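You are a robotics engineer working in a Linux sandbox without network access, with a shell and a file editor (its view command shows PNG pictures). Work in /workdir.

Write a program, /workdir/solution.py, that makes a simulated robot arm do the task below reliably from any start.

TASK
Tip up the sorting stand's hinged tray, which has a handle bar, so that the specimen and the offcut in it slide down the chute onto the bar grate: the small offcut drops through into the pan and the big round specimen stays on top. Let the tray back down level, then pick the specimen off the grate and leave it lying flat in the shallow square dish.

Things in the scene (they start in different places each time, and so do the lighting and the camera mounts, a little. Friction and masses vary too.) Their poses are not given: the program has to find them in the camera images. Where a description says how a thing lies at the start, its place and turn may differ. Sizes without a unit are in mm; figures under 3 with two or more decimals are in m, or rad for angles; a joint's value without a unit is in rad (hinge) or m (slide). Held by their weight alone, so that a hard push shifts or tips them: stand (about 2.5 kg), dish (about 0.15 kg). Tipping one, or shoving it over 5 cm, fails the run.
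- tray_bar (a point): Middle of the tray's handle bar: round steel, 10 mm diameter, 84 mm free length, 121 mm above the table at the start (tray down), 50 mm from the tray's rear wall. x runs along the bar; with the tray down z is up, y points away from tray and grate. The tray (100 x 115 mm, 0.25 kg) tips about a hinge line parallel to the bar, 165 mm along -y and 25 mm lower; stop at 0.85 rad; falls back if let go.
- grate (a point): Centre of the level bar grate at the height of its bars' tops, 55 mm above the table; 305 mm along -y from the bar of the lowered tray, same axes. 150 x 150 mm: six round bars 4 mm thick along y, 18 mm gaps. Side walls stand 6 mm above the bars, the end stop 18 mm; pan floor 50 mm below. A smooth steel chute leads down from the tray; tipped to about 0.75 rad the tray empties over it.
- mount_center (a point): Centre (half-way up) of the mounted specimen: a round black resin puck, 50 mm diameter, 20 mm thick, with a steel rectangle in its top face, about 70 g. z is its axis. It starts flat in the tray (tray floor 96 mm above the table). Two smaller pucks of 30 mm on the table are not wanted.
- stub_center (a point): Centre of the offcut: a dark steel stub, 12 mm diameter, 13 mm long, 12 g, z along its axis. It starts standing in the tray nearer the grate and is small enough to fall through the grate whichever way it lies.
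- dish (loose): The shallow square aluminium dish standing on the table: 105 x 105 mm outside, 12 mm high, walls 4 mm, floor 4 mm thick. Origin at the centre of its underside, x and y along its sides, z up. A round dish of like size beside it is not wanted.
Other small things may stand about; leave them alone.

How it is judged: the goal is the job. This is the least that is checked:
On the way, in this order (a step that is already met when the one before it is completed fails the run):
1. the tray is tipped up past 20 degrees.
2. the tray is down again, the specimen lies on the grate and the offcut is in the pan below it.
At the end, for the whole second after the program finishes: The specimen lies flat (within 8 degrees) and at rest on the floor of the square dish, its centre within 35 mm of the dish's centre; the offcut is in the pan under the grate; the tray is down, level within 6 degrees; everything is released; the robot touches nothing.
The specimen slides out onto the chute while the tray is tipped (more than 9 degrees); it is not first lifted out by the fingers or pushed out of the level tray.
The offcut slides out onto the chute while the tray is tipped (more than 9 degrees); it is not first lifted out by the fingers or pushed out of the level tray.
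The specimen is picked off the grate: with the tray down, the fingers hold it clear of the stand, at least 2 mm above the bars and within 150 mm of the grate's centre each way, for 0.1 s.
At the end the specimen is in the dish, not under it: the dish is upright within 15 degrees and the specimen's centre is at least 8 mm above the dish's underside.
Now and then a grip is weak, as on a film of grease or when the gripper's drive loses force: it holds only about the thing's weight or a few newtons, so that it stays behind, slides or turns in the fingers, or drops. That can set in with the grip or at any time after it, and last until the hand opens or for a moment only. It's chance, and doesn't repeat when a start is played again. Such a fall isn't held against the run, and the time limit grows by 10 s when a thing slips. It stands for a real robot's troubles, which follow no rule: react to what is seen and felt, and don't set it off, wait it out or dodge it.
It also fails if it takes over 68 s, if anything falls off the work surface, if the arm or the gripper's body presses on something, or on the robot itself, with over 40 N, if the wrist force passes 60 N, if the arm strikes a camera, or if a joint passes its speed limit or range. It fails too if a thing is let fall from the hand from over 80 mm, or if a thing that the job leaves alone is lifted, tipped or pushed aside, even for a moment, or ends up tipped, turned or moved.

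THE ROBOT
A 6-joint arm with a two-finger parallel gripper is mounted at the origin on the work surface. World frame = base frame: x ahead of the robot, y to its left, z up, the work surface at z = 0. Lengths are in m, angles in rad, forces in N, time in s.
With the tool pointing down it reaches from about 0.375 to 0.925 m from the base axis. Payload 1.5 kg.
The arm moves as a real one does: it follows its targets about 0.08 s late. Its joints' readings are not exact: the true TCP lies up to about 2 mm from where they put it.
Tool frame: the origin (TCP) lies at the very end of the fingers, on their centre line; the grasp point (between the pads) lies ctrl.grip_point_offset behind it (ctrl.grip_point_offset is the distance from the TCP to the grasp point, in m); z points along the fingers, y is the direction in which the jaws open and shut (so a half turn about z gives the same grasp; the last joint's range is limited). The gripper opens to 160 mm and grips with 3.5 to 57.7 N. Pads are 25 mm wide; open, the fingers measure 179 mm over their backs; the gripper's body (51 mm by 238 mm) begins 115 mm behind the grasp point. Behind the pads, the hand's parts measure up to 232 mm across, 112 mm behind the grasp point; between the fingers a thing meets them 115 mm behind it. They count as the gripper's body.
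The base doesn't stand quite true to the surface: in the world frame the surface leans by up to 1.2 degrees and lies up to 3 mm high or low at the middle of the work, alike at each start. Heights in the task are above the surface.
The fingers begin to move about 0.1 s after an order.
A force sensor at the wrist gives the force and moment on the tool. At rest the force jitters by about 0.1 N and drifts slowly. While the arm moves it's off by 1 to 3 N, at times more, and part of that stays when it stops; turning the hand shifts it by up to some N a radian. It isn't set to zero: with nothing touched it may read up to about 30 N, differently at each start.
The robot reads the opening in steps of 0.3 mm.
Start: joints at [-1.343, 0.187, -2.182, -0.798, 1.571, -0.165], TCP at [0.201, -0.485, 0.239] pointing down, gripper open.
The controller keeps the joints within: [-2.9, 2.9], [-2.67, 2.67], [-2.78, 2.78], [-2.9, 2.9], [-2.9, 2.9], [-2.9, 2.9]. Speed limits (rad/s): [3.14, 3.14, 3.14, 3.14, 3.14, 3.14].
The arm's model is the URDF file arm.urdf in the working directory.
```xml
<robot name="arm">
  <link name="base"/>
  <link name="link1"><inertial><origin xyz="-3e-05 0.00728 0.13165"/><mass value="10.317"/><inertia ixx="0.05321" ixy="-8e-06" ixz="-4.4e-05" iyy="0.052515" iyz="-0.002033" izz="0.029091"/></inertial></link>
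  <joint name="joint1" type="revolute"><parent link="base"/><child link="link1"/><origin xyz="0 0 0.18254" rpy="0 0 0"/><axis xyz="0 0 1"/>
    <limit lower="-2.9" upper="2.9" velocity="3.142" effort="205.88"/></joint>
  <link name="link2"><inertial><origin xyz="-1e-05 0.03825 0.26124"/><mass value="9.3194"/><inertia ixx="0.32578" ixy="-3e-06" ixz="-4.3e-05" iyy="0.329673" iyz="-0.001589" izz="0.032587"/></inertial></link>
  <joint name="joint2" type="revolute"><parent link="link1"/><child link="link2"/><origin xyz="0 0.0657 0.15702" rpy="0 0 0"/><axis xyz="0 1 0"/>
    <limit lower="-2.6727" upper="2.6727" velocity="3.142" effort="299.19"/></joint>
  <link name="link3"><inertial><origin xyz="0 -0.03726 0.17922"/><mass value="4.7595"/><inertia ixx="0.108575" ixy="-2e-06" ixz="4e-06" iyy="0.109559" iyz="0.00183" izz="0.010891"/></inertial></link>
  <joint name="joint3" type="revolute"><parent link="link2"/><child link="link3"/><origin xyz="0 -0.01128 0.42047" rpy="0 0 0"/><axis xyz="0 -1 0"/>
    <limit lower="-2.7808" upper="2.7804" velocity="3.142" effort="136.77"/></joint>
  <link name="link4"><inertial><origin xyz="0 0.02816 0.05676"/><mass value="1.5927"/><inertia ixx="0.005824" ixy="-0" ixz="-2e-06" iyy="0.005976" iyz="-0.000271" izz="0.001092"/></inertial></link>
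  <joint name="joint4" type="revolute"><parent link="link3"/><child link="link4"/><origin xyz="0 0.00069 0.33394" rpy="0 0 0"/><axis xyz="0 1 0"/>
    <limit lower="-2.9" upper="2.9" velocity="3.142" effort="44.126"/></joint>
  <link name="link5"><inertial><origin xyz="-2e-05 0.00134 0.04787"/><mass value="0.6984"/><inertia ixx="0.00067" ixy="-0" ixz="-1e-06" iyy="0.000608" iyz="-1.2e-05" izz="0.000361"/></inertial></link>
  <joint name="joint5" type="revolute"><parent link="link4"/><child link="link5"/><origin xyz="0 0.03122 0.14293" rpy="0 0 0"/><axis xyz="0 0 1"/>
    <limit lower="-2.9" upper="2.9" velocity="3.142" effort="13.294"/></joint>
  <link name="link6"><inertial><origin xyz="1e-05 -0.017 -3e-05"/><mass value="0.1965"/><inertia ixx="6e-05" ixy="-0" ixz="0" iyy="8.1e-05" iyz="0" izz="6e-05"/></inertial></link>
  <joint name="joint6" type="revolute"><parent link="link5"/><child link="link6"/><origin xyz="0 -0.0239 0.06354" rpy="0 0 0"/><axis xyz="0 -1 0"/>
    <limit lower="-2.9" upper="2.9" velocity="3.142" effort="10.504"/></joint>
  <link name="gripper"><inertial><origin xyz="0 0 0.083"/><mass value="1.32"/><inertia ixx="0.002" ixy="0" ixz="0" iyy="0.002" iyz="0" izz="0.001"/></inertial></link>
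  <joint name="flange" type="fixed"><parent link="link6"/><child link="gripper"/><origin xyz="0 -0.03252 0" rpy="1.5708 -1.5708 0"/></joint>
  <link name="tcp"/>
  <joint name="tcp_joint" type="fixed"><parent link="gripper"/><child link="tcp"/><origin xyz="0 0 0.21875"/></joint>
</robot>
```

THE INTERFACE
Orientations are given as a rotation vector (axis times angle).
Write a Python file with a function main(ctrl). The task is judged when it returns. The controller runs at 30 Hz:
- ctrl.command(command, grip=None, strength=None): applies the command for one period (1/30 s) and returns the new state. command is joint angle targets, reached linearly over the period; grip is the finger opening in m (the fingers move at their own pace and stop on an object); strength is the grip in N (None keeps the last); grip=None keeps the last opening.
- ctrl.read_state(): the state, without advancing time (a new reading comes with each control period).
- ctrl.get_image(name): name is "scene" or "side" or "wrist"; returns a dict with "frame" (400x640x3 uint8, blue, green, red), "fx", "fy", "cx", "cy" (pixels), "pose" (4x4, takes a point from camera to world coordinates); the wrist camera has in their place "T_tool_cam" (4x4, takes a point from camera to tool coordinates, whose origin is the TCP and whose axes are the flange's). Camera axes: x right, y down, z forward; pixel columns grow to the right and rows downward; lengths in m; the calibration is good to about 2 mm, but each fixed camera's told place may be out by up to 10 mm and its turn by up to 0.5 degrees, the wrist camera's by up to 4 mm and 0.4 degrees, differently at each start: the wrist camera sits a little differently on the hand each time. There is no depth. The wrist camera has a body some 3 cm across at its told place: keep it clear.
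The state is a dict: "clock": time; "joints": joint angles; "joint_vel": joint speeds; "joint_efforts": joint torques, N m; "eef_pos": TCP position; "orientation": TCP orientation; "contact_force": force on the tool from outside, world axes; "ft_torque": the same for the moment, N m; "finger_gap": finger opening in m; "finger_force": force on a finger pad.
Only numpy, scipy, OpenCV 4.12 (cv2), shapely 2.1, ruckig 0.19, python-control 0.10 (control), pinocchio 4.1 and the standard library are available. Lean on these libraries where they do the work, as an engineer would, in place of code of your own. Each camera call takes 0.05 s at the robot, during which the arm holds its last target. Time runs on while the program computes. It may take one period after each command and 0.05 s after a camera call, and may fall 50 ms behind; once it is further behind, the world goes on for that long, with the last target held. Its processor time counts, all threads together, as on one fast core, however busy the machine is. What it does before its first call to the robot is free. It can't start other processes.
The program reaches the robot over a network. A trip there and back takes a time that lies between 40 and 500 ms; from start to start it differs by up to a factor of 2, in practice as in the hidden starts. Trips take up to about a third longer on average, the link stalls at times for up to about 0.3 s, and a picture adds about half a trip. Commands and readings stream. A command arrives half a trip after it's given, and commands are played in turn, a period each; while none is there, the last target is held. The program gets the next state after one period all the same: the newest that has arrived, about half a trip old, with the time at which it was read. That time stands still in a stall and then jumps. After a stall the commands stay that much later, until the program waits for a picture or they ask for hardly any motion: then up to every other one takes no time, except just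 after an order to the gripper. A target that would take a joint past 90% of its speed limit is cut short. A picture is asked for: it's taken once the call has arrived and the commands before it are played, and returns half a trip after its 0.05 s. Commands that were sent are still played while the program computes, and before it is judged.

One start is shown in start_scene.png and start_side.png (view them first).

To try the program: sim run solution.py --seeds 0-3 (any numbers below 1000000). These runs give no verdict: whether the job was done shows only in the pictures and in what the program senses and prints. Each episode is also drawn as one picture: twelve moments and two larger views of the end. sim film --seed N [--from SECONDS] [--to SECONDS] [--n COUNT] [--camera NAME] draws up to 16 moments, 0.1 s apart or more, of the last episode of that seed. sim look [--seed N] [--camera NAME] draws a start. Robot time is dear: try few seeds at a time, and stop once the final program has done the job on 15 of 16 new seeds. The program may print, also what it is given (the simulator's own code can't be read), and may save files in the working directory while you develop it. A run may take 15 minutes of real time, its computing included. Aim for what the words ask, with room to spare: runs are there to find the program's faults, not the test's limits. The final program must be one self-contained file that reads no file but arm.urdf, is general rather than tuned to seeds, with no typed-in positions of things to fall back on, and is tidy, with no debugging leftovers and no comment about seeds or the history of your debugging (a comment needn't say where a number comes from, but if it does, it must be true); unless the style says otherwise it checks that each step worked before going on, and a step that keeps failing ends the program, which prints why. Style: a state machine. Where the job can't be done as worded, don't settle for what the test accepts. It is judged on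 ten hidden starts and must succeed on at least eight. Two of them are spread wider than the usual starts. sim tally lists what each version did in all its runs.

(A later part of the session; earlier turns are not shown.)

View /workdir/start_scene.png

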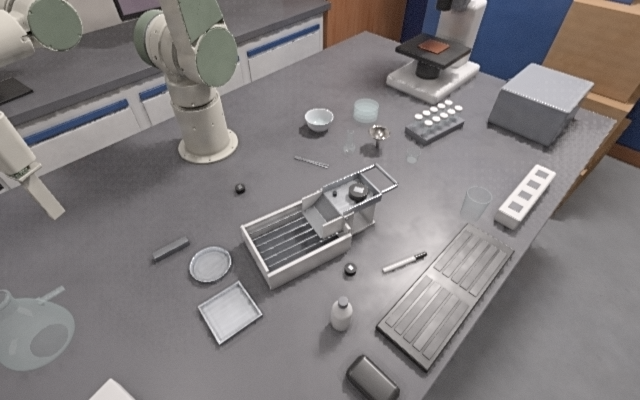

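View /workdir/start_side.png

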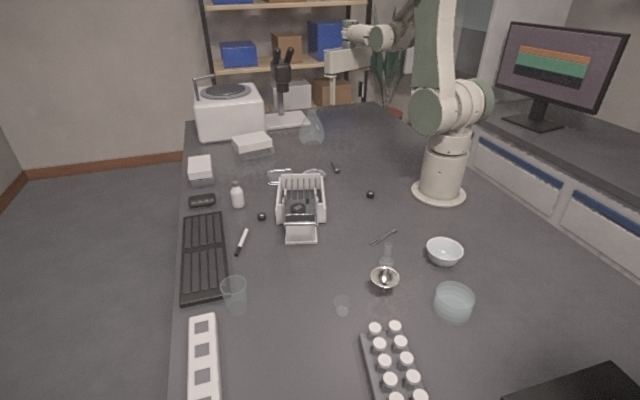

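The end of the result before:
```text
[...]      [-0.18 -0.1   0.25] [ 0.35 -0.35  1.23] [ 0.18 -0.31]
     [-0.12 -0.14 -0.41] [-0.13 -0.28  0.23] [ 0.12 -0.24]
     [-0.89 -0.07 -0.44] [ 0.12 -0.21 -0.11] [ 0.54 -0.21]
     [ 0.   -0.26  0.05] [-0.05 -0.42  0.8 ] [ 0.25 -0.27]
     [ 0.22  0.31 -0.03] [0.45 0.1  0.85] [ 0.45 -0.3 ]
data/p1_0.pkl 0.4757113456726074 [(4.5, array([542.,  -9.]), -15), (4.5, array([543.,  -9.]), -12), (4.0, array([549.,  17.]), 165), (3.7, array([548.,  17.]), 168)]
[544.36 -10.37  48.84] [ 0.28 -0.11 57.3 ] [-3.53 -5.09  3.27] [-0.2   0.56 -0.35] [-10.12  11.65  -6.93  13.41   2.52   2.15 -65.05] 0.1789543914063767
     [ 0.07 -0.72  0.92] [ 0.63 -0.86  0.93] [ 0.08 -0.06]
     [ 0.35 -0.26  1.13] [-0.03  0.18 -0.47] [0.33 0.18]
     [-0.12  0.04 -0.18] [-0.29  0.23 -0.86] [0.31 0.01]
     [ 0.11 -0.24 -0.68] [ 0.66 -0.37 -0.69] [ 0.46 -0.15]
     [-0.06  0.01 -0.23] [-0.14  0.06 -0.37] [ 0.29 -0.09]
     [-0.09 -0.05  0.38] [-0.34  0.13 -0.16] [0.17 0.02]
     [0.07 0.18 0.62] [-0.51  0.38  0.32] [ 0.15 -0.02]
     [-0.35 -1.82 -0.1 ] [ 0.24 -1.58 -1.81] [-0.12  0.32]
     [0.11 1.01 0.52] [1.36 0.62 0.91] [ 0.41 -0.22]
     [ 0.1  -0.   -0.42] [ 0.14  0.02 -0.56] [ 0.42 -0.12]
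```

```bash
cd /workdir; cat > solution.py <<'E'
"""Tip the sorting tray, then move the specimen from the grate to the square dish.

All measuring is done with the wrist camera, whose mount is first calibrated on the finger pads.
Stand frame: origin at the grate's centre, x along the handle bar, y towards it, z up.
"""
import cv2
import numpy as np
import pinocchio as pin
from scipy.ndimage import gaussian_filter1d
from scipy.optimize import least_squares
from scipy.spatial.transform import Rotation

cv2.setNumThreads(1)

MM = 1e-3
RATE = 30
FULL_GAP = 0.160

# The stand, in its own frame.
GRATE_HEIGHT = 0.055
BAR = np.array([0.0, 0.305, 0.066])
HINGE = np.array([0.0, 0.140, 0.041])
BAR_DIAMETER = 0.010
TIP_ANGLE = 0.78

# Bright strips of the stand in mm: (axis it runs along, place across, height, from, to, width).
GRATE_STRIPS = ([(1, x, -2, -50, 65, 4) for x in (-55, -33, -11, 11, 33, 55)]
                + [(1, x, 6, -65, 130, 8) for x in (-78.8, 78.8)]
                + [(0, -79.5, 17, -68, 68, 6)])
TRAY_STRIPS = ([(1, x, 62, 160, 245, 3) for x in (-47.8, 47.8)]
               + [(1, x, 66, 262, 295, 5) for x in (-45, 45)]
               + [(0, 251.3, 62, -40, 40, 3), (0, 305, 66, -38, 38, 8)])

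# Visible outline of the pads in the tool frame in mm: (side, far edge x, near edge x, thickness).
PAD_OUTLINES = ((-1, -10.6, 11.3, 2.5), (1, -7.8, 12.8, 2.1))
PAD_LENGTH = 65.6


class StepFailed(Exception):
    """A step did not work; the message says why."""


# ---------------------------------------------------------------- geometry

def pose(position=(0, 0, 0), rotvec=(0, 0, 0)):
    T = np.eye(4)
    T[:3, :3] = pin.exp3(np.asarray(rotvec, float))
    T[:3, 3] = position
    return T


def apply(T, points):
    return np.asarray(points) @ T[:3, :3].T + T[:3, 3]


def to_local(T, points):
    return (np.asarray(points) - T[:3, 3]) @ T[:3, :3]


def hand_pose(frame, position, yaw=0.0):
    """Tool pointing down `frame`'s z at `position` in it; the jaws shut along y turned by `yaw`."""
    return frame @ pose(position, (0, 0, yaw)) @ pose(rotvec=(np.pi, 0, 0))


def ease(u):
    return u ** 3 * (10 - 15 * u + 6 * u * u)


# ---------------------------------------------------------------- pictures

class View:
    """One wrist picture in grey, with the parts hidden by the hand blanked out."""

    def __init__(self, image, tool, gap, mount_fix):
        self.raw = cv2.cvtColor(image["frame"], cv2.COLOR_BGR2GRAY).astype(np.float32)
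        self.focal = np.array([image["fx"], image["fy"]])
        self.centre = np.array([image["cx"], image["cy"]])
        self.told_mount = np.array(image["T_tool_cam"])
        self.tool, self.gap = tool, gap
        self.set_mount(mount_fix)

    def set_mount(self, mount_fix):
        mount = self.told_mount @ mount_fix
        self.camera = self.tool @ mount
        hidden = np.zeros(self.raw.shape, np.uint8)
        hidden[308:] = 1
        for side in (-1, 1):
            finger = [(x, side * (self.gap / 2 + y), z) for x in (-0.016, 0.016)
                      for y, z in ((-0.002, 0.002), (0.011, 0.002), (-0.002, -0.11), (0.017, -0.11))]
            outline = cv2.convexHull(self.project(finger, mount).astype(np.int32))
            cv2.fillConvexPoly(hidden, outline, 1)
        self.gray = np.where(hidden, np.float32("nan"), self.raw)

    def project(self, points, camera=None):
        local = to_local(self.camera if camera is None else camera, points)
        return local[..., :2] / np.maximum(local[..., 2:], MM) * self.focal + self.centre

    def at_pixels(self, pixels, image=None):
        return cv2.remap(self.gray if image is None else image, pixels.astype(np.float32), None,
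                         cv2.INTER_LINEAR, borderMode=cv2.BORDER_CONSTANT, borderValue=np.nan)

    def at_points(self, points):
        return self.at_pixels(self.project(points))

    def plan(self, frame, xs, ys):
        """The xy plane of `frame` seen from straight above; rows are y, columns are x."""
        x, y = np.meshgrid(xs, ys)
        return self.at_points(apply(frame, np.stack([x, y, 0 * x], -1)))


def unit_normals(tangents):
    normals = tangents[:, ::-1] * [1, -1]
    return normals / np.linalg.norm(normals, axis=1, keepdims=True)


def peaks(response, least):
    """Per row, the column of the strongest response and whether it is a clear peak."""
    seen = np.isfinite(response).all(1)
    response = gaussian_filter1d(np.nan_to_num(response), 2, axis=1)
    best = response.argmax(1)
    return best, seen, seen & (best > 0) & (best < response.shape[1] - 1) & (response.max(1) > least)


def pad_edges(gap):
    """Points on the pads' outlines in the tool frame, with their outward and lengthwise directions."""
    rows = []
    for side, far, near, thickness in PAD_OUTLINES:
        face, back = side * gap / 2 / MM, side * (gap / 2 / MM + thickness)
        for x in np.linspace(-5, 7, 10):
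            rows += [(x, face, 0, 0, 0, 1, 1, 0, 0), (x, back, -PAD_LENGTH, 0, 0, -1, 1, 0, 0)]
        for z in np.linspace(-58, -6, 12):
            rows += [(far, face, z, -1, 0, 0, 0, 0, 1), (near, back, z, 1, 0, 0, 0, 0, 1)]
    return np.split(np.array(rows) * MM, 3, axis=1)


def calibrate_mount(views):
    """Correction of the told camera mount that puts the dark pads where the pictures show them."""
    spread = np.array([4 * MM] * 3 + [0.006] * 3)
    x = np.zeros(6)

    def camera(view, x):
        return view.told_mount @ pose(x[:3], x[3:])

    def measure(view, reach):
        points, outward, along = pad_edges(view.gap)
        pixels, out, ahead = (view.project(points + d, camera(view, x)) for d in (0, outward, along))
        normals = unit_normals(ahead - pixels)
        normals *= np.sign(((out - pixels) * normals).sum(1))[:, None]
        steps = np.arange(-reach, reach + 0.01, 0.2)
        scan = pixels[:, None] + normals[:, None] * steps[:, None]
        outer, inner = (view.at_pixels(scan + s * normals[:, None], view.raw) for s in (1, -1))
        best, _, good = peaks((outer - inner) / (inner + 40), 0.08)
        return view, points[good], (pixels + normals * steps[best, None])[good], normals[good]

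    def residuals(x):
        return np.concatenate([((view.project(points, camera(view, x)) - pixels) * normals).sum(1)
                               for view, points, pixels, normals in found] + [x / spread])

    for reach in (12, 7, 4, 3):
        found = [measure(view, reach) for view in views]
        result = least_squares(residuals, x, loss="soft_l1", f_scale=0.5, x_scale=spread, max_nfev=10)
        x = result.x
    if np.sum(np.abs(result.fun[:-6]) < 1) < 0.5 * len(views) * len(pad_edges(0)[0]):
        raise StepFailed("the finger pads are not where the wrist camera should see them")
    return pose(x[:3], x[3:])


class Strips:
    """A rigid set of bright strips whose pose can be fitted to pictures."""

    def __init__(self, strips):
        rows = [((across, t, z, 1, 0, 0, width) if axis else (t, across, z, 0, 1, 0, width))
                for axis, across, z, start, stop, width in strips for t in np.arange(start, stop + 0.1, 6)]
        rows = np.array(rows, float)
        self.points, self.across, self.width = rows[:, :3] * MM, rows[:, 3:6], rows[:, 6] * MM

    def measure(self, view, frame, reach):
        """Search across each strip for its middle: offsets, which are in view, which were found."""
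        steps = np.arange(-reach, reach + 1e-6, 0.25 * MM)
        half, edge = np.maximum(self.width / 2, 1.8 * MM), 1.2 * MM

        def scan(shift):
            offsets = (steps + shift[:, None])[..., None]
            return view.at_points(apply(frame, self.points[:, None] + self.across[:, None] * offsets))

        best, seen, good = peaks(scan(edge - half) - scan(-edge - half)
                                 + scan(half - edge) - scan(half + edge), 15)
        return steps[best], seen, good

    def match(self, view, frame):
        """Share of the strips in view that lie where `frame` puts them."""
        offsets, seen, good = self.measure(view, frame, 4 * MM)
        return np.sum(good & (np.abs(offsets) < 1.6 * MM)) / max(seen.sum(), len(seen) / 2)

    def fit(self, views, frame, reaches=(0.007, 0.004, 0.003), spread=(0.02,) * 3 + (0.005, 0.005, 0.1)):
        x = np.zeros(6)

        def locate(view, current, reach):
            offsets, _, good = self.measure(view, current, reach)
            middles = (self.points + self.across * offsets[:, None])[good]
            pixels = view.project(apply(current, middles))
            ahead = view.project(apply(current, middles + np.cross(self.across[good], (0, 0, MM))))
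            return view, self.points[good], pixels, unit_normals(ahead - pixels)

        def residuals(x):
            current = frame @ pose(x[:3], x[3:])
            return np.concatenate([((view.project(apply(current, points)) - pixels) * normals).sum(1)
                                   for view, points, pixels, normals in found] + [x / spread])

        for reach in reaches:
            found = [locate(view, frame @ pose(x[:3], x[3:]), reach) for view in views]
            x = least_squares(residuals, x, loss="soft_l1", f_scale=0.5, x_scale=spread, max_nfev=8).x
        return frame @ pose(x[:3], x[3:])


STAND = Strips(GRATE_STRIPS + TRAY_STRIPS)
GRATE = Strips(GRATE_STRIPS)
TRAY = Strips(TRAY_STRIPS)


def find_stand(view):
    """Search a plan view for the grate's pattern at every heading, then fit the best candidates."""
    cell, half = 3 * MM, 140
    grid = np.arange(-half, half + 1) * cell
    origin = pose((*view.camera[:2, 3], GRATE_HEIGHT))
    plan = np.log(view.plan(origin, grid, grid) + 20)
    candidates = []
    for degrees in range(0, 180, 3):
        turned = cv2.warpAffine(plan, cv2.getRotationMatrix2D((half, half), degrees, 1), plan.shape,
                                borderValue=np.nan)
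        end, bar = (cv2.blur(np.nan_to_num(2 * turned - np.roll(turned, 2, axis)
                                           - np.roll(turned, -2, axis)).clip(-0.4, 0.4), size)
                    for axis, size in ((0, (45, 1)), (1, (1, 39))))
        bars = sum(np.roll(bar, round(x / 3), 1) for x in (-79, -55, -33, -11, 11, 33, 55, 79))
        for sign in (1, -1):
            score = (bars + 2 * np.roll(end, 27 * sign, 0)
                     + sum(np.roll(bar, (-35 * sign, x), (0, 1)) for x in (-26, 26)))
            row, column = np.unravel_index(score.argmax(), score.shape)
            frame = (origin @ pose(rotvec=(0, 0, np.radians(degrees)))
                     @ pose((grid[column], grid[row], 0), (0, 0, np.pi * (sign < 0))))
            candidates.append((score[row, column], frame))
    for _, frame in sorted(candidates, key=lambda c: -c[0])[:5]:
        frame = STAND.fit([view], frame)
        if GRATE.match(view, frame) > 0.7 and TRAY.match(view, frame) > 0.4:
            return frame
    raise StepFailed("the stand is not in view")


# ---------------------------------------------------------------- the arm

class Arm:
    """Straight-line moves, gripping and looking on top of the joint controller."""

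    def __init__(self, ctrl):
        self.ctrl = ctrl
        self.model = pin.buildModelFromUrdf("arm.urdf")
        self.data = self.model.createData()
        self.tcp = self.model.getFrameId("tcp")
        self.mount_fix = np.eye(4)
        self.state = ctrl.read_state()
        self.joints = np.array(self.state["joints"], float)
        self.target = self.forward(self.joints)
        self.opening, self.strength = FULL_GAP, 20.0

    @property
    def gap(self):
        return self.state["finger_gap"]

    @property
    def force(self):
        return np.array(self.state["contact_force"])

    def forward(self, joints):
        pin.framesForwardKinematics(self.model, self.data, np.asarray(joints, float))
        return self.data.oMf[self.tcp].homogeneous.copy()

    def inverse(self, target, joints):
        joints = joints.copy()
        for _ in range(60):
            now = self.forward(joints)
            error = np.r_[target[:3, 3] - now[:3, 3], pin.log3(target[:3, :3] @ now[:3, :3].T)]
            if np.linalg.norm(error) < 1e-5:
                if np.all(np.abs(joints) < self.model.upperPositionLimit - 0.05):
                    return joints
                break
            jacobian = pin.computeFrameJacobian(self.model, self.data, joints, self.tcp,
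                                                pin.LOCAL_WORLD_ALIGNED)
            step = np.linalg.solve(jacobian.T @ jacobian + 1e-6 * np.eye(6), jacobian.T @ error)
            joints += step * min(1.0, 0.3 / np.abs(step).max())
        raise StepFailed(f"the arm cannot reach {np.round(target[:3, 3], 3)}")

    def step(self, target=None):
        """Spend one control period going to `target`, or holding still."""
        if target is not None:
            self.joints, self.target = self.inverse(target, self.joints), target
        self.state = self.ctrl.command(self.joints, grip=self.opening, strength=self.strength)

    def hold(self, seconds):
        for _ in range(round(seconds * RATE)):
            self.step()

    def move(self, goal, speed=0.35, stop=None):
        """Go straight to `goal` at a mean `speed`. Returns False if `stop()` cut the move short."""
        start = self.target
        shift = goal[:3, 3] - start[:3, 3]
        turn = pin.log3(start[:3, :3].T @ goal[:3, :3])
        swing = np.abs(self.inverse(goal, self.joints) - self.joints).max()
        length = np.linalg.norm(shift)
        count = int(RATE * max(length / speed, np.sqrt(length / 0.25), swing / 1.0, 0.2)) + 1
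        for i in range(1, count + 1):
            u = ease(i / count)
            self.step(pose(shift * u) @ start @ pose(rotvec=turn * u))
            if stop and stop():
                return False
        return True

    def settle(self):
        """Wait until the readings show the arm at rest on its target."""
        for _ in range(2 * RATE):
            self.step()
            if (np.linalg.norm(self.state["eef_pos"] - self.target[:3, 3]) < 1.0 * MM
                    and np.abs(self.state["joint_vel"]).max() < 0.015):
                return

    def set_gap(self, opening, strength=None):
        """Order an opening and wait until the fingers reach it or rest on something."""
        self.opening, self.strength = opening, strength or self.strength
        gaps = []
        for _ in range(3 * RATE):
            self.step()
            gaps.append(self.gap)
            blocked = (opening < self.gap and self.state["finger_force"] > 1.0
                       and len(gaps) > 5 and np.ptp(gaps[-5:]) < 0.5 * MM)
            if blocked or abs(self.gap - opening) < 1.0 * MM:
                return

    def look(self):
        self.settle()
        image = self.ctrl.get_image("wrist")
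        self.step()
        return View(image, self.forward(self.state["joints"]), self.gap, self.mount_fix)
E
cat > dev/rec.py <<'E'
import pickle,os,numpy as np,time
class Rec:
    def __init__(s,c): s.c=c;s.log=[];s.im=[];s.grip_point_offset=c.grip_point_offset;s.name=f'data/r_{int(time.time())%100000}_{os.getpid()}.pkl';s.last=None;s.n=0;print(s.name)
    def read_state(s): s.last=s.c.read_state();return s.last
    def command(s,q,grip=None,strength=None):
        s.last=s.c.command(q,grip=grip,strength=strength);s.log.append((np.array(q),grip,strength,s.last));return s.last
    def get_image(s,n):
        im=s.c.get_image(n);s.im.append((n,im,s.last));s.save();return im
    def save(s): pickle.dump((s.log,s.im),open(s.name,'wb'))
E
cat > dev/p4.py <<'E'
import sys,time;sys.path[:0]=['/workdir','/workdir/dev']
from solution import *
from rec import Rec
np.set_printoptions(precision=1,suppress=True,linewidth=200)
def main(ctrl):
    c=Rec(ctrl);a=Arm(c);W=np.eye(4)
    v0=a.look();a.move(hand_pose(W,(.47,0,.4)));v=a.look()
    a.mount_fix=calibrate_mount([v0,v]);v.set_mount(a.mount_fix);print(a.mount_fix[:3,3]*1e3,np.degrees(pin.log3(a.mount_fix[:3,:3])))
    S=find_stand(v);print(S[:3,3]*1e3,GRATE.match(v,S),TRAY.match(v,S))
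    a.move(hand_pose(S,(-.03,.17,.15)));v2=a.look();S=STAND.fit([v,v2],S);print(S[:3,3]*1e3,S[:2,2]*57.3,GRATE.match(v2,S),TRAY.match(v2,S),a.state['clock'])
    d=np.array([0,0,-.0155]);a.opening=.04
    a.move(hand_pose(S,BAR+[0,0,.04]));a.move(hand_pose(S,BAR+d),.08);a.settle();a.hold(.2);f0=a.force
    a.set_gap(0,20);a.hold(.3);print('grip',a.gap*1e3,a.state['finger_force'],(a.force-f0)@S[:3,:3],a.state['clock'])
    def arc(t0,t1,T):
        n=int(T*30)
        for i in range(1,n+1):
            t=t0+(t1-t0)*ease(i/n);a.step(hand_pose(S,apply(pose(HINGE,(t,0,0)),BAR-HINGE)+d))
            if i%9==0:print(round(t,2),round(a.gap*1e3,1),round(a.state['finger_force'],1),(a.force-f0)@S[:3,:3])
    arc(0,.78,2.5);a.hold(.8);a.look();print((a.force-f0)@S[:3,:3]);arc(.78,0,2.5);a.settle();print((a.force-f0)@S[:3,:3])
    a.set_gap(.04);a.move(hand_pose(S,BAR+[0,0,.05]));a.opening=.16
    a.move(hand_pose(S,(-.03,.12,.15)));v3=a.look();S2=STAND.fit([v3],S);print('moved',to_local(S,S2[:3,3])*1e3)
    a.move(hand_pose(S,(-.04,0,.1)));a.look();c.save()
E
cat > dev/show.py <<'E'
import pickle,cv2,numpy as np,sys,glob
idx=eval(sys.argv[1]);r=[]
for f in sys.argv[2:]:
    log,im=pickle.load(open(f,'rb'));r.append(np.hstack([im[k][1]['frame'] if -len(im)<=k<len(im) else im[0][1]['frame']*0 for k in idx]))
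cv2.imwrite('m.png',np.vstack(r))
E
sim run dev/p4.py --seeds 0-3; python dev/show.py "(3,4,5)" $(ls data/r_*)
```

View /workdir/m.png

```text
seed 0: ran (22.68 s, 0.09 s of it while the program computed)
  peaks (forces smoothed over 0.04 s; joint_speed as a share of its limit): {'wrist_N': 8.91, 'joint_speed': 0.48}
  printed:
    data/r_17394_8370.pkl
    [-2.6 -3.1  2.9] [ 0.2  0.3 -0.2]
    [546.6  -9.7  50.7] 1.0 1.0
    [545.3  -9.8  49.7] [-0.2 -0.4] 0.99 0.8955223880597015 4.8333
    grip 9.548 19.992383122444153 [-0.6 -5.2  1.6] 7.6
    0.01 9.5 20.0 [-0.5 -5.1  1.5]
    0.07 9.5 20.0 [ 1.  -5.  -3.4]
    0.2 9.5 20.0 [ 0.4 -5.1 -4. ]
    0.36 9.5 20.0 [ 0.8 -4.4 -5. ]
    0.53 9.5 20.0 [ 0.7 -3.3 -4.7]
    0.67 9.5 20.0 [ 1.3 -1.2 -2.8]
    0.76 9.5 20.0 [ 2.9  2.7 -0.5]
    0.78 9.5 20.0 [1.7 5.  3.7]
    [1.8 5.4 4.5]
    0.77 9.5 20.0 [1.7 5.3 4.3]
    0.71 9.5 20.0 [0.7 5.8 6.5]
    0.58 9.5 20.0 [0.3 5.6 5.8]
    0.42 9.5 20.0 [0.8 5.3 4.1]
    0.25 9.5 20.0 [1.  4.9 2.2]
    0.11 9.5 20.0 [0.7 4.7 1.1]
    0.02 9.5 20.0 [0.9 5.  0.5]
    0.0 9.5 20.0 [-0.7  3.8 -0.1]
    [-2.1 -4.8  1.9]
    moved [-0.3  1.6 -0.8]
seed 1: ran (20.46 s, 0.08 s of it while the program computed)
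  peaks (forces smoothed over 0.04 s; joint_speed as a share of its limit): {'wrist_N': 8.6, 'joint_speed': 0.48}
  printed:
    data/r_17394_8369.pkl
    [ 1.6 -2.8  2.6] [ 0.1  0.1 -0.3]
    [573.7  91.1  50.4] 1.0 1.0
    [572.4  90.7  49.7] [-0.1 -0.5] 0.9798994974874372 1.0 4.775
    grip 9.548 19.99494731426239 [-0.1 -4.7  0.6] 7.475
    0.01 9.5 20.0 [ 0.7 -4.3 -0.6]
    0.07 9.5 20.0 [ 0.5 -3.2 -2.9]
    0.2 9.5 20.0 [-1.  -1.6 -3.1]
    0.36 9.5 20.0 [-2.2  1.3 -2.4]
    0.53 9.5 20.0 [-1.9  4.1  0.4]
    0.67 9.5 20.0 [-0.7  5.4  2.3]
    0.76 9.5 20.0 [1.2 5.6 4.2]
    0.78 9.5 20.0 [1.2 5.  4.3]
    [1.1 5.1 4.6]
    0.77 9.5 20.0 [0.9 5.2 4.6]
    0.71 9.5 20.0 [0.  5.4 6.8]
    0.58 9.5 20.0 [1.1 5.3 5.5]
    0.42 9.5 20.0 [1.3 5.3 4.9]
    0.25 9.5 20.0 [-0.1  5.4  2. ]
    0.11 9.5 20.0 [-0.6  2.3 -0. ]
    0.02 9.5 20.0 [-1.4 -1.2 -0.6]
    0.0 9.5 20.0 [-1.2 -4.1 -1.3]
    [-0.3 -4.9 -1. ]
    moved [-0.4  3.  -1. ]
seed 2: ran (20.02 s, 0.07 s of it while the program computed)
  peaks (forces smoothed over 0.04 s; joint_speed as a share of its limit): {'wrist_N': 9.15, 'joint_speed': 0.48}
  printed:
    data/r_17394_8376.pkl
    [-1.4 -3.5  0.7] [ 0.2  0.  -0.6]
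    [496.3 -38.1  50.9] 1.0 0.9855072463768116
    [494.7 -38.3  50.1] [ 0.2 -0.3] 0.99 0.835820895522388 4.3083
    grip 9.548 19.995225369930267 [ 0.1 -4.5  0.5] 7.0167
    0.01 9.5 20.0 [ 0.9 -4.5 -1.2]
    0.07 9.5 20.0 [ 0.7 -5.  -3.1]
    0.2 9.5 20.0 [-1.5 -4.4 -3.7]
    0.36 9.5 20.0 [-1.6 -2.4 -3.7]
    0.53 9.5 20.0 [-1.8  0.4 -1.9]
    0.67 9.5 20.0 [-2.1  4.   1.3]
    0.76 9.5 20.0 [-2.   4.6  3.3]
    0.78 9.5 20.0 [-2.1  4.9  3.9]
    [-1.9  4.9  4.2]
    0.77 9.5 20.0 [-2.   4.9  4.2]
    0.71 9.5 20.0 [-2.8  5.6  6.8]
    0.58 9.5 20.0 [-2.7  5.2  5.4]
    0.42 9.5 20.0 [-2.5  5.1  3.8]
    0.25 9.5 20.0 [-2.1  5.2  2.4]
    0.11 9.5 20.0 [-0.8  5.7  1. ]
    0.02 9.5 20.0 [-1.1  5.8  0.6]
    0.0 9.5 20.0 [-1.4  5.6  0.2]
    [-1.4  5.5  0.2]
    moved [-0.2  2.6 -0. ]
seed 3: ran (20.28 s, 0.08 s of it while the program computed)
  peaks (forces smoothed over 0.04 s; joint_speed as a share of its limit): {'wrist_N': 9.1, 'joint_speed': 0.48}
  printed:
    data/r_17394_8375.pkl
    [-1.  -1.1  4. ] [ 0.2  0.1 -0.4]
    [534.8  32.2  51.4] 1.0 1.0
    [533.4  31.6  49.3] [ 0.4 -0.8] 0.9748743718592965 0.9852941176470589 4.5917
    grip 9.548 19.99781459569931 [-0.2 -4.1  0.5] 7.25
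    0.01 9.5 20.0 [ 1.6 -3.5 -2.1]
    0.07 9.5 20.0 [ 0.7 -4.9 -3.3]
    0.2 9.5 20.0 [-0.3 -4.  -3.9]
    0.36 9.5 20.0 [-1.6 -2.6 -3.8]
    0.53 9.5 20.0 [-2.1 -0.2 -2.9]
    0.67 9.5 20.0 [-1.8  4.3  0.9]
    0.76 9.5 20.0 [-2.6  5.5  3.4]
    0.78 9.5 20.0 [-2.6  5.1  4.1]
    [-2.4  5.2  4.1]
    0.77 9.5 20.0 [-2.4  5.3  4. ]
    0.71 9.5 20.0 [-2.9  5.6  6.5]
    0.58 9.5 20.0 [-2.6  5.2  5.3]
    0.42 9.5 20.0 [-2.2  5.   3.5]
    0.25 9.5 20.0 [-1.7  4.9  1.7]
    0.11 9.5 20.0 [-0.4  4.8  0.9]
    0.02 9.5 20.0 [-0.7  3.2  0.2]
    0.0 9.5 20.0 [-0.   2.8 -0.5]
    [ 0.1  1.4 -0.5]
    moved [-0.7  1.9 -1. ]
seed 0 drawn, picture: /workdir/pics/film_14_0.png
seed 1 drawn, picture: /workdir/pics/film_14_1.png
seed 2 drawn, picture: /workdir/pics/film_14_2.png
seed 3 drawn, picture: /workdir/pics/film_14_3.png
4 run
```

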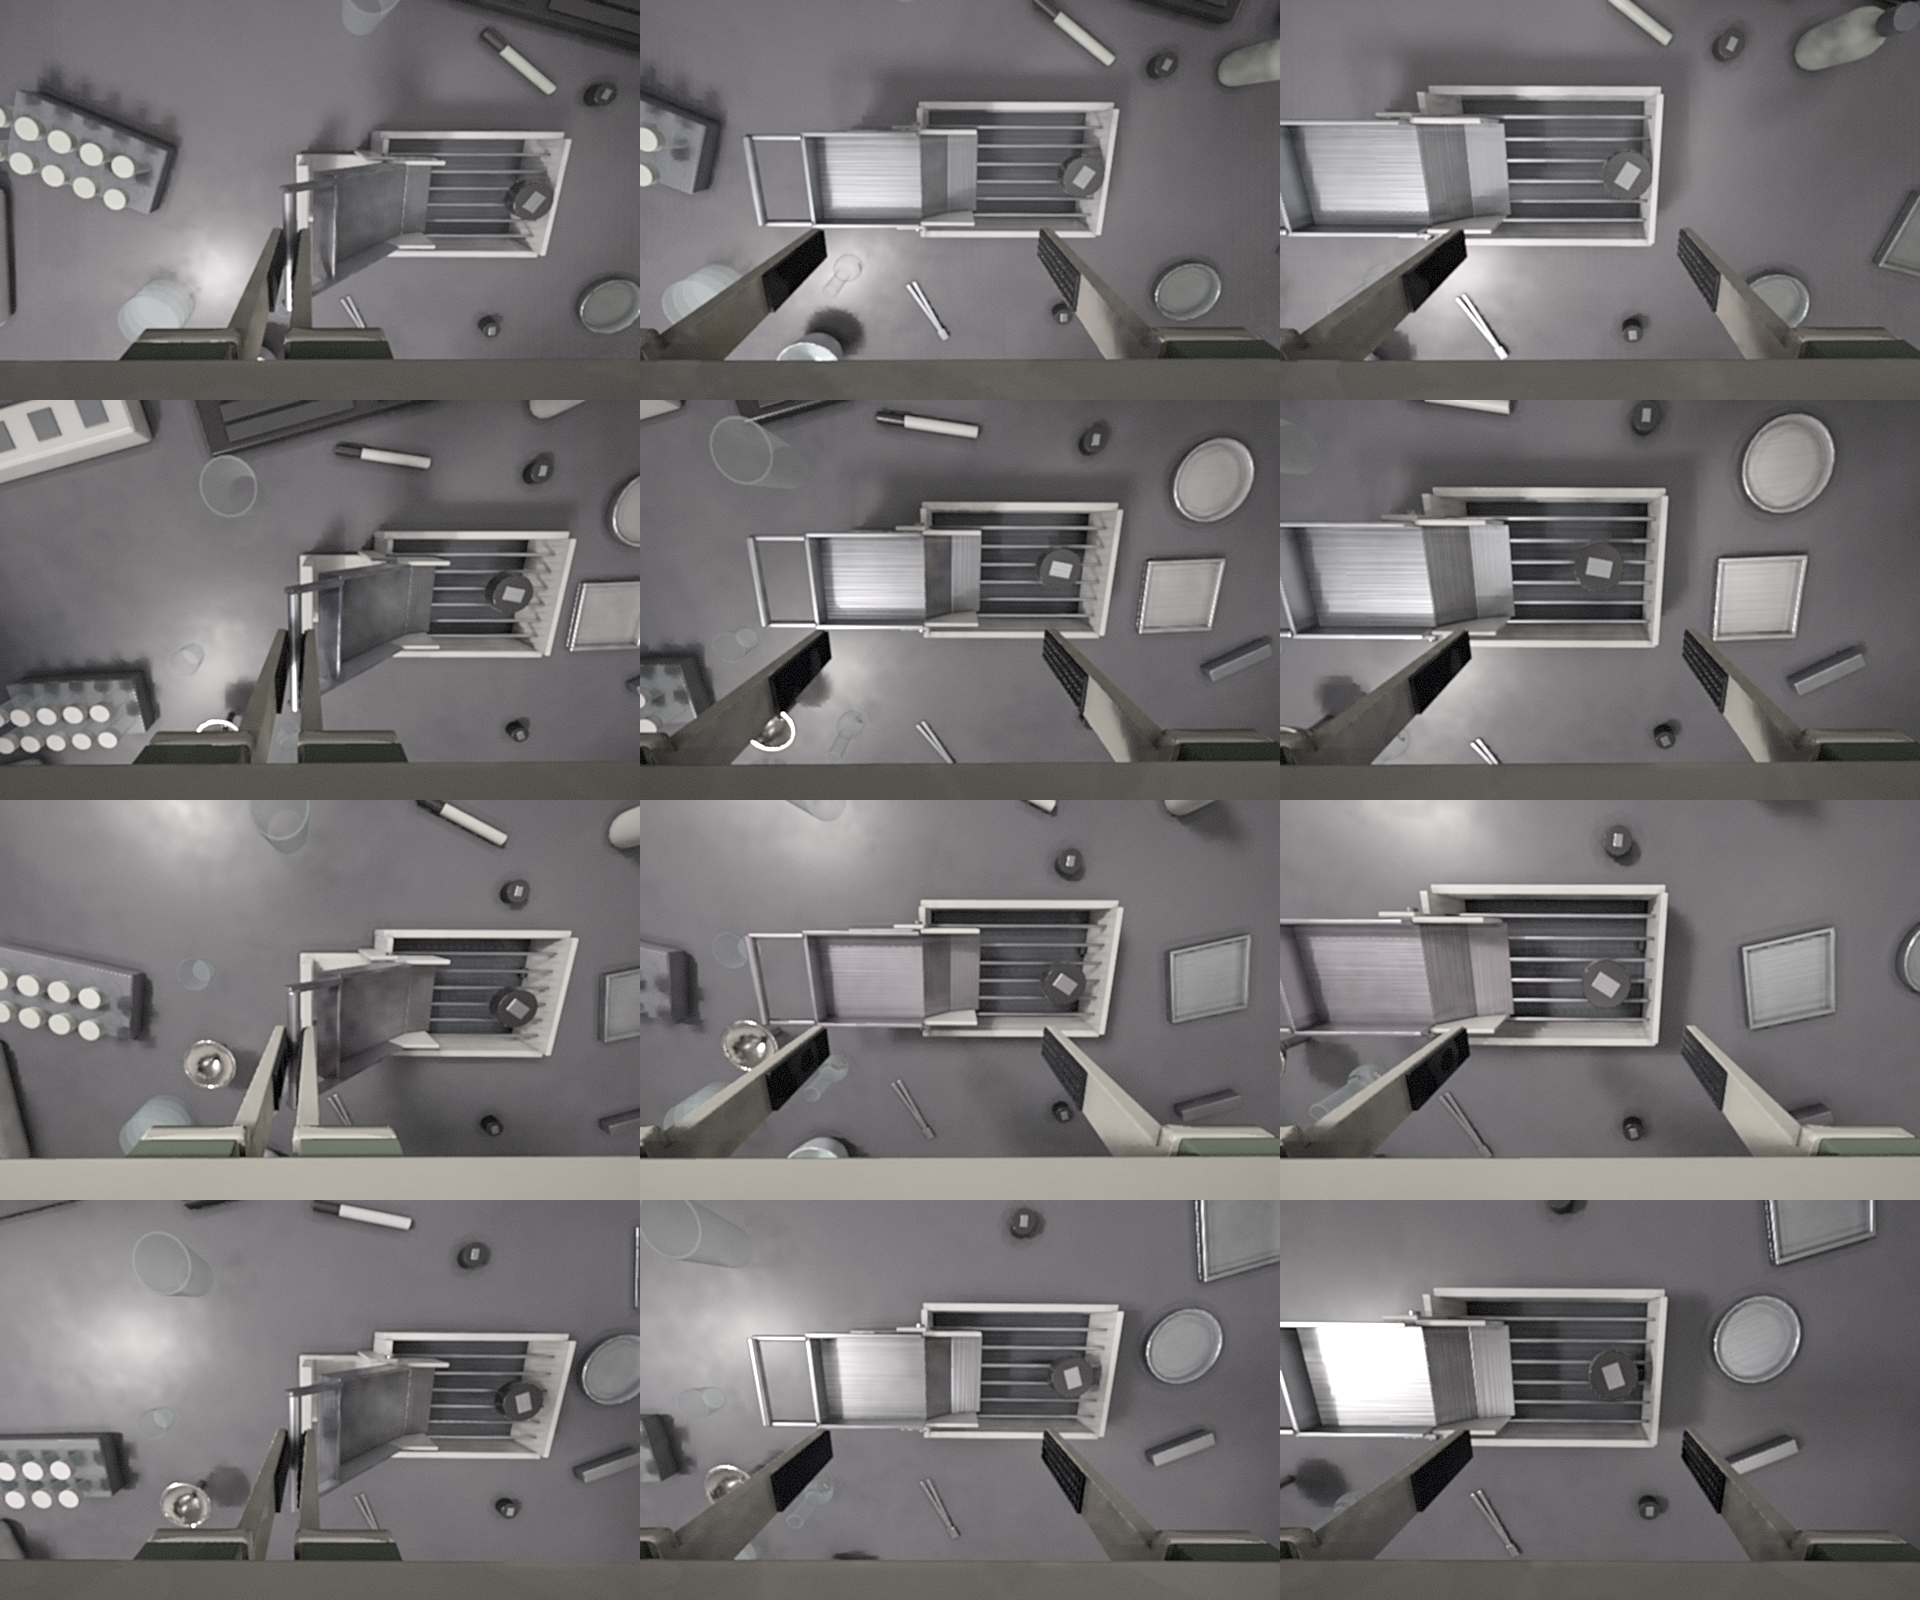

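```bash
cd /workdir; cat > dev/ld.py <<'E'
import sys,pickle,glob,time;sys.path[:0]=['/workdir']
from solution import *
np.set_printoptions(precision=1,suppress=True,linewidth=200)
def load(f):
    d=pickle.load(open(f,'rb'));im=d[1] if isinstance(d,tuple) else d
    V=[View(i,pose(s['eef_pos'],s['orientation']),s['finger_gap'],np.eye(4)) for n,i,s in im if n=='wrist']
    fix=calibrate_mount(V[:2])
    for v in V:v.set_mount(fix)
    return V,(d[0] if isinstance(d,tuple) else None)
E
cat > dev/t6.py <<'E'
from ld import *
r=[]
for f in sorted(glob.glob('data/r_*')):
    V,log=load(f);S=find_stand(V[1]);S1=STAND.fit([V[2]],S);S12=STAND.fit(V[1:3],S);S=GRATE.fit([V[5]],S1)
    print(to_local(S12,apply(S1,BAR))*1e3,to_local(S12,apply(STAND.fit([V[4]],S1),BAR))*1e3)
    k=[i for i,l in enumerate(log) if l[1]==0][0];f0=log[k][3]['contact_force']
    print([(round(l[3]['finger_gap']*1e3,1),round(float((l[3]['contact_force']-f0)@S[:3,1]),1),round(l[3]['finger_force'])) for l in log[k:k+25]])
    g=np.arange(-.09,.09,.0004)
    r.append(np.hstack([np.nan_to_num(v.plan(S@pose((0,y,z)),g,g)*m).clip(0,255) for v,y,z,m in((V[5],0,.02,2),(V[5],0,-.044,2.5),(V[4],0,-.044,2.5),(V[2],.18,.047,1))]))
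cv2.imwrite('m.png',np.vstack(r).astype('u1'))
E
python dev/t6.py
```

View /workdir/m.png

```text
[ -0.6 305.2  63.7] [ -0.7 307.3  64.3]
[(39.9, 0.0, 0), (39.9, 0.1, 0), (39.9, 0.0, 0), (39.9, 0.1, 0), (39.9, 0.1, 0), (39.9, 0.1, 0), (36.8, 0.1, 0), (30.3, 0.1, 0), (24.6, 0.2, 0), (18.1, 0.2, 0), (13.0, 1.6, 3), (9.5, -4.1, 20), (9.5, -4.1, 20), (9.5, -4.5, 20), (9.5, -4.6, 20), (9.5, -4.3, 20), (9.5, -4.9, 20), (9.5, -5.0, 20), (9.5, -5.4, 20), (9.5, -5.3, 20), (9.5, -5.3, 20), (9.5, -5.4, 20), (9.5, -5.1, 20), (9.5, -4.7, 20), (9.5, -4.7, 20)]
[ -0.7 304.8  63.4] [ -0.3 306.6  64.9]
[(39.9, 0.0, 0), (39.9, -0.0, 0), (39.9, -0.0, 0), (39.9, 0.1, 0), (39.9, 0.0, 0), (39.9, 0.2, 0), (39.9, 0.1, 0), (34.4, 0.1, 0), (29.0, -0.1, 0), (22.8, 0.0, 0), (16.4, 0.1, 0), (13.0, -4.4, 1), (9.5, -6.1, 20), (9.5, -4.9, 20), (9.5, -4.9, 20), (9.5, -4.9, 20), (9.5, -5.0, 20), (9.5, -5.0, 20), (9.5, -5.1, 20), (9.5, -5.2, 20), (9.5, -5.1, 20), (9.5, -5.2, 20), (9.5, -5.1, 20), (9.5, -5.1, 20), (9.5, -5.1, 20)]
[ -1.  305.3  62.9] [ -0.4 306.5  64.8]
[(39.9, 0.0, 0), (39.9, 0.0, 0), (39.9, 0.1, 0), (39.9, 0.1, 0), (39.9, 0.2, 0), (38.5, 0.2, 0), (34.4, 0.2, 0), (29.0, 0.2, 0), (21.1, 0.2, 0), (16.4, 0.1, 0), (9.9, -7.2, 4), (9.5, -4.2, 20), (9.5, -4.1, 20), (9.5, -4.2, 20), (9.5, -4.0, 20), (9.5, -3.9, 20), (9.5, -4.1, 20), (9.5, -4.2, 20), (9.5, -4.1, 20), (9.5, -4.1, 20), (9.5, -4.2, 20), (9.5, -4.2, 20), (9.5, -4.0, 20), (9.5, -4.1, 20), (9.5, -4.2, 20)]
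[ -1.  305.3  63.8] [ -1.  307.9  64.8]
[(39.9, 0.0, 0), (39.9, -0.1, 0), (39.9, 0.0, 0), (39.9, -0.1, 0), (39.9, 0.1, 0), (39.2, -0.1, 0), (35.5, -0.1, 0), (30.3, -0.1, 0), (24.6, -0.1, 0), (18.1, -0.1, 0), (11.6, -5.9, 3), (9.5, -5.1, 20), (9.5, -4.3, 20), (9.5, -4.5, 20), (9.5, -4.0, 20), (9.5, -4.2, 20), (9.5, -4.1, 20), (9.5, -4.4, 20), (9.5, -4.1, 20), (9.5, -4.3, 20), (9.5, -4.2, 20), (9.5, -4.2, 20), (9.5, -4.3, 20), (9.5, -4.4, 20), (9.5, -4.5, 20)]
```

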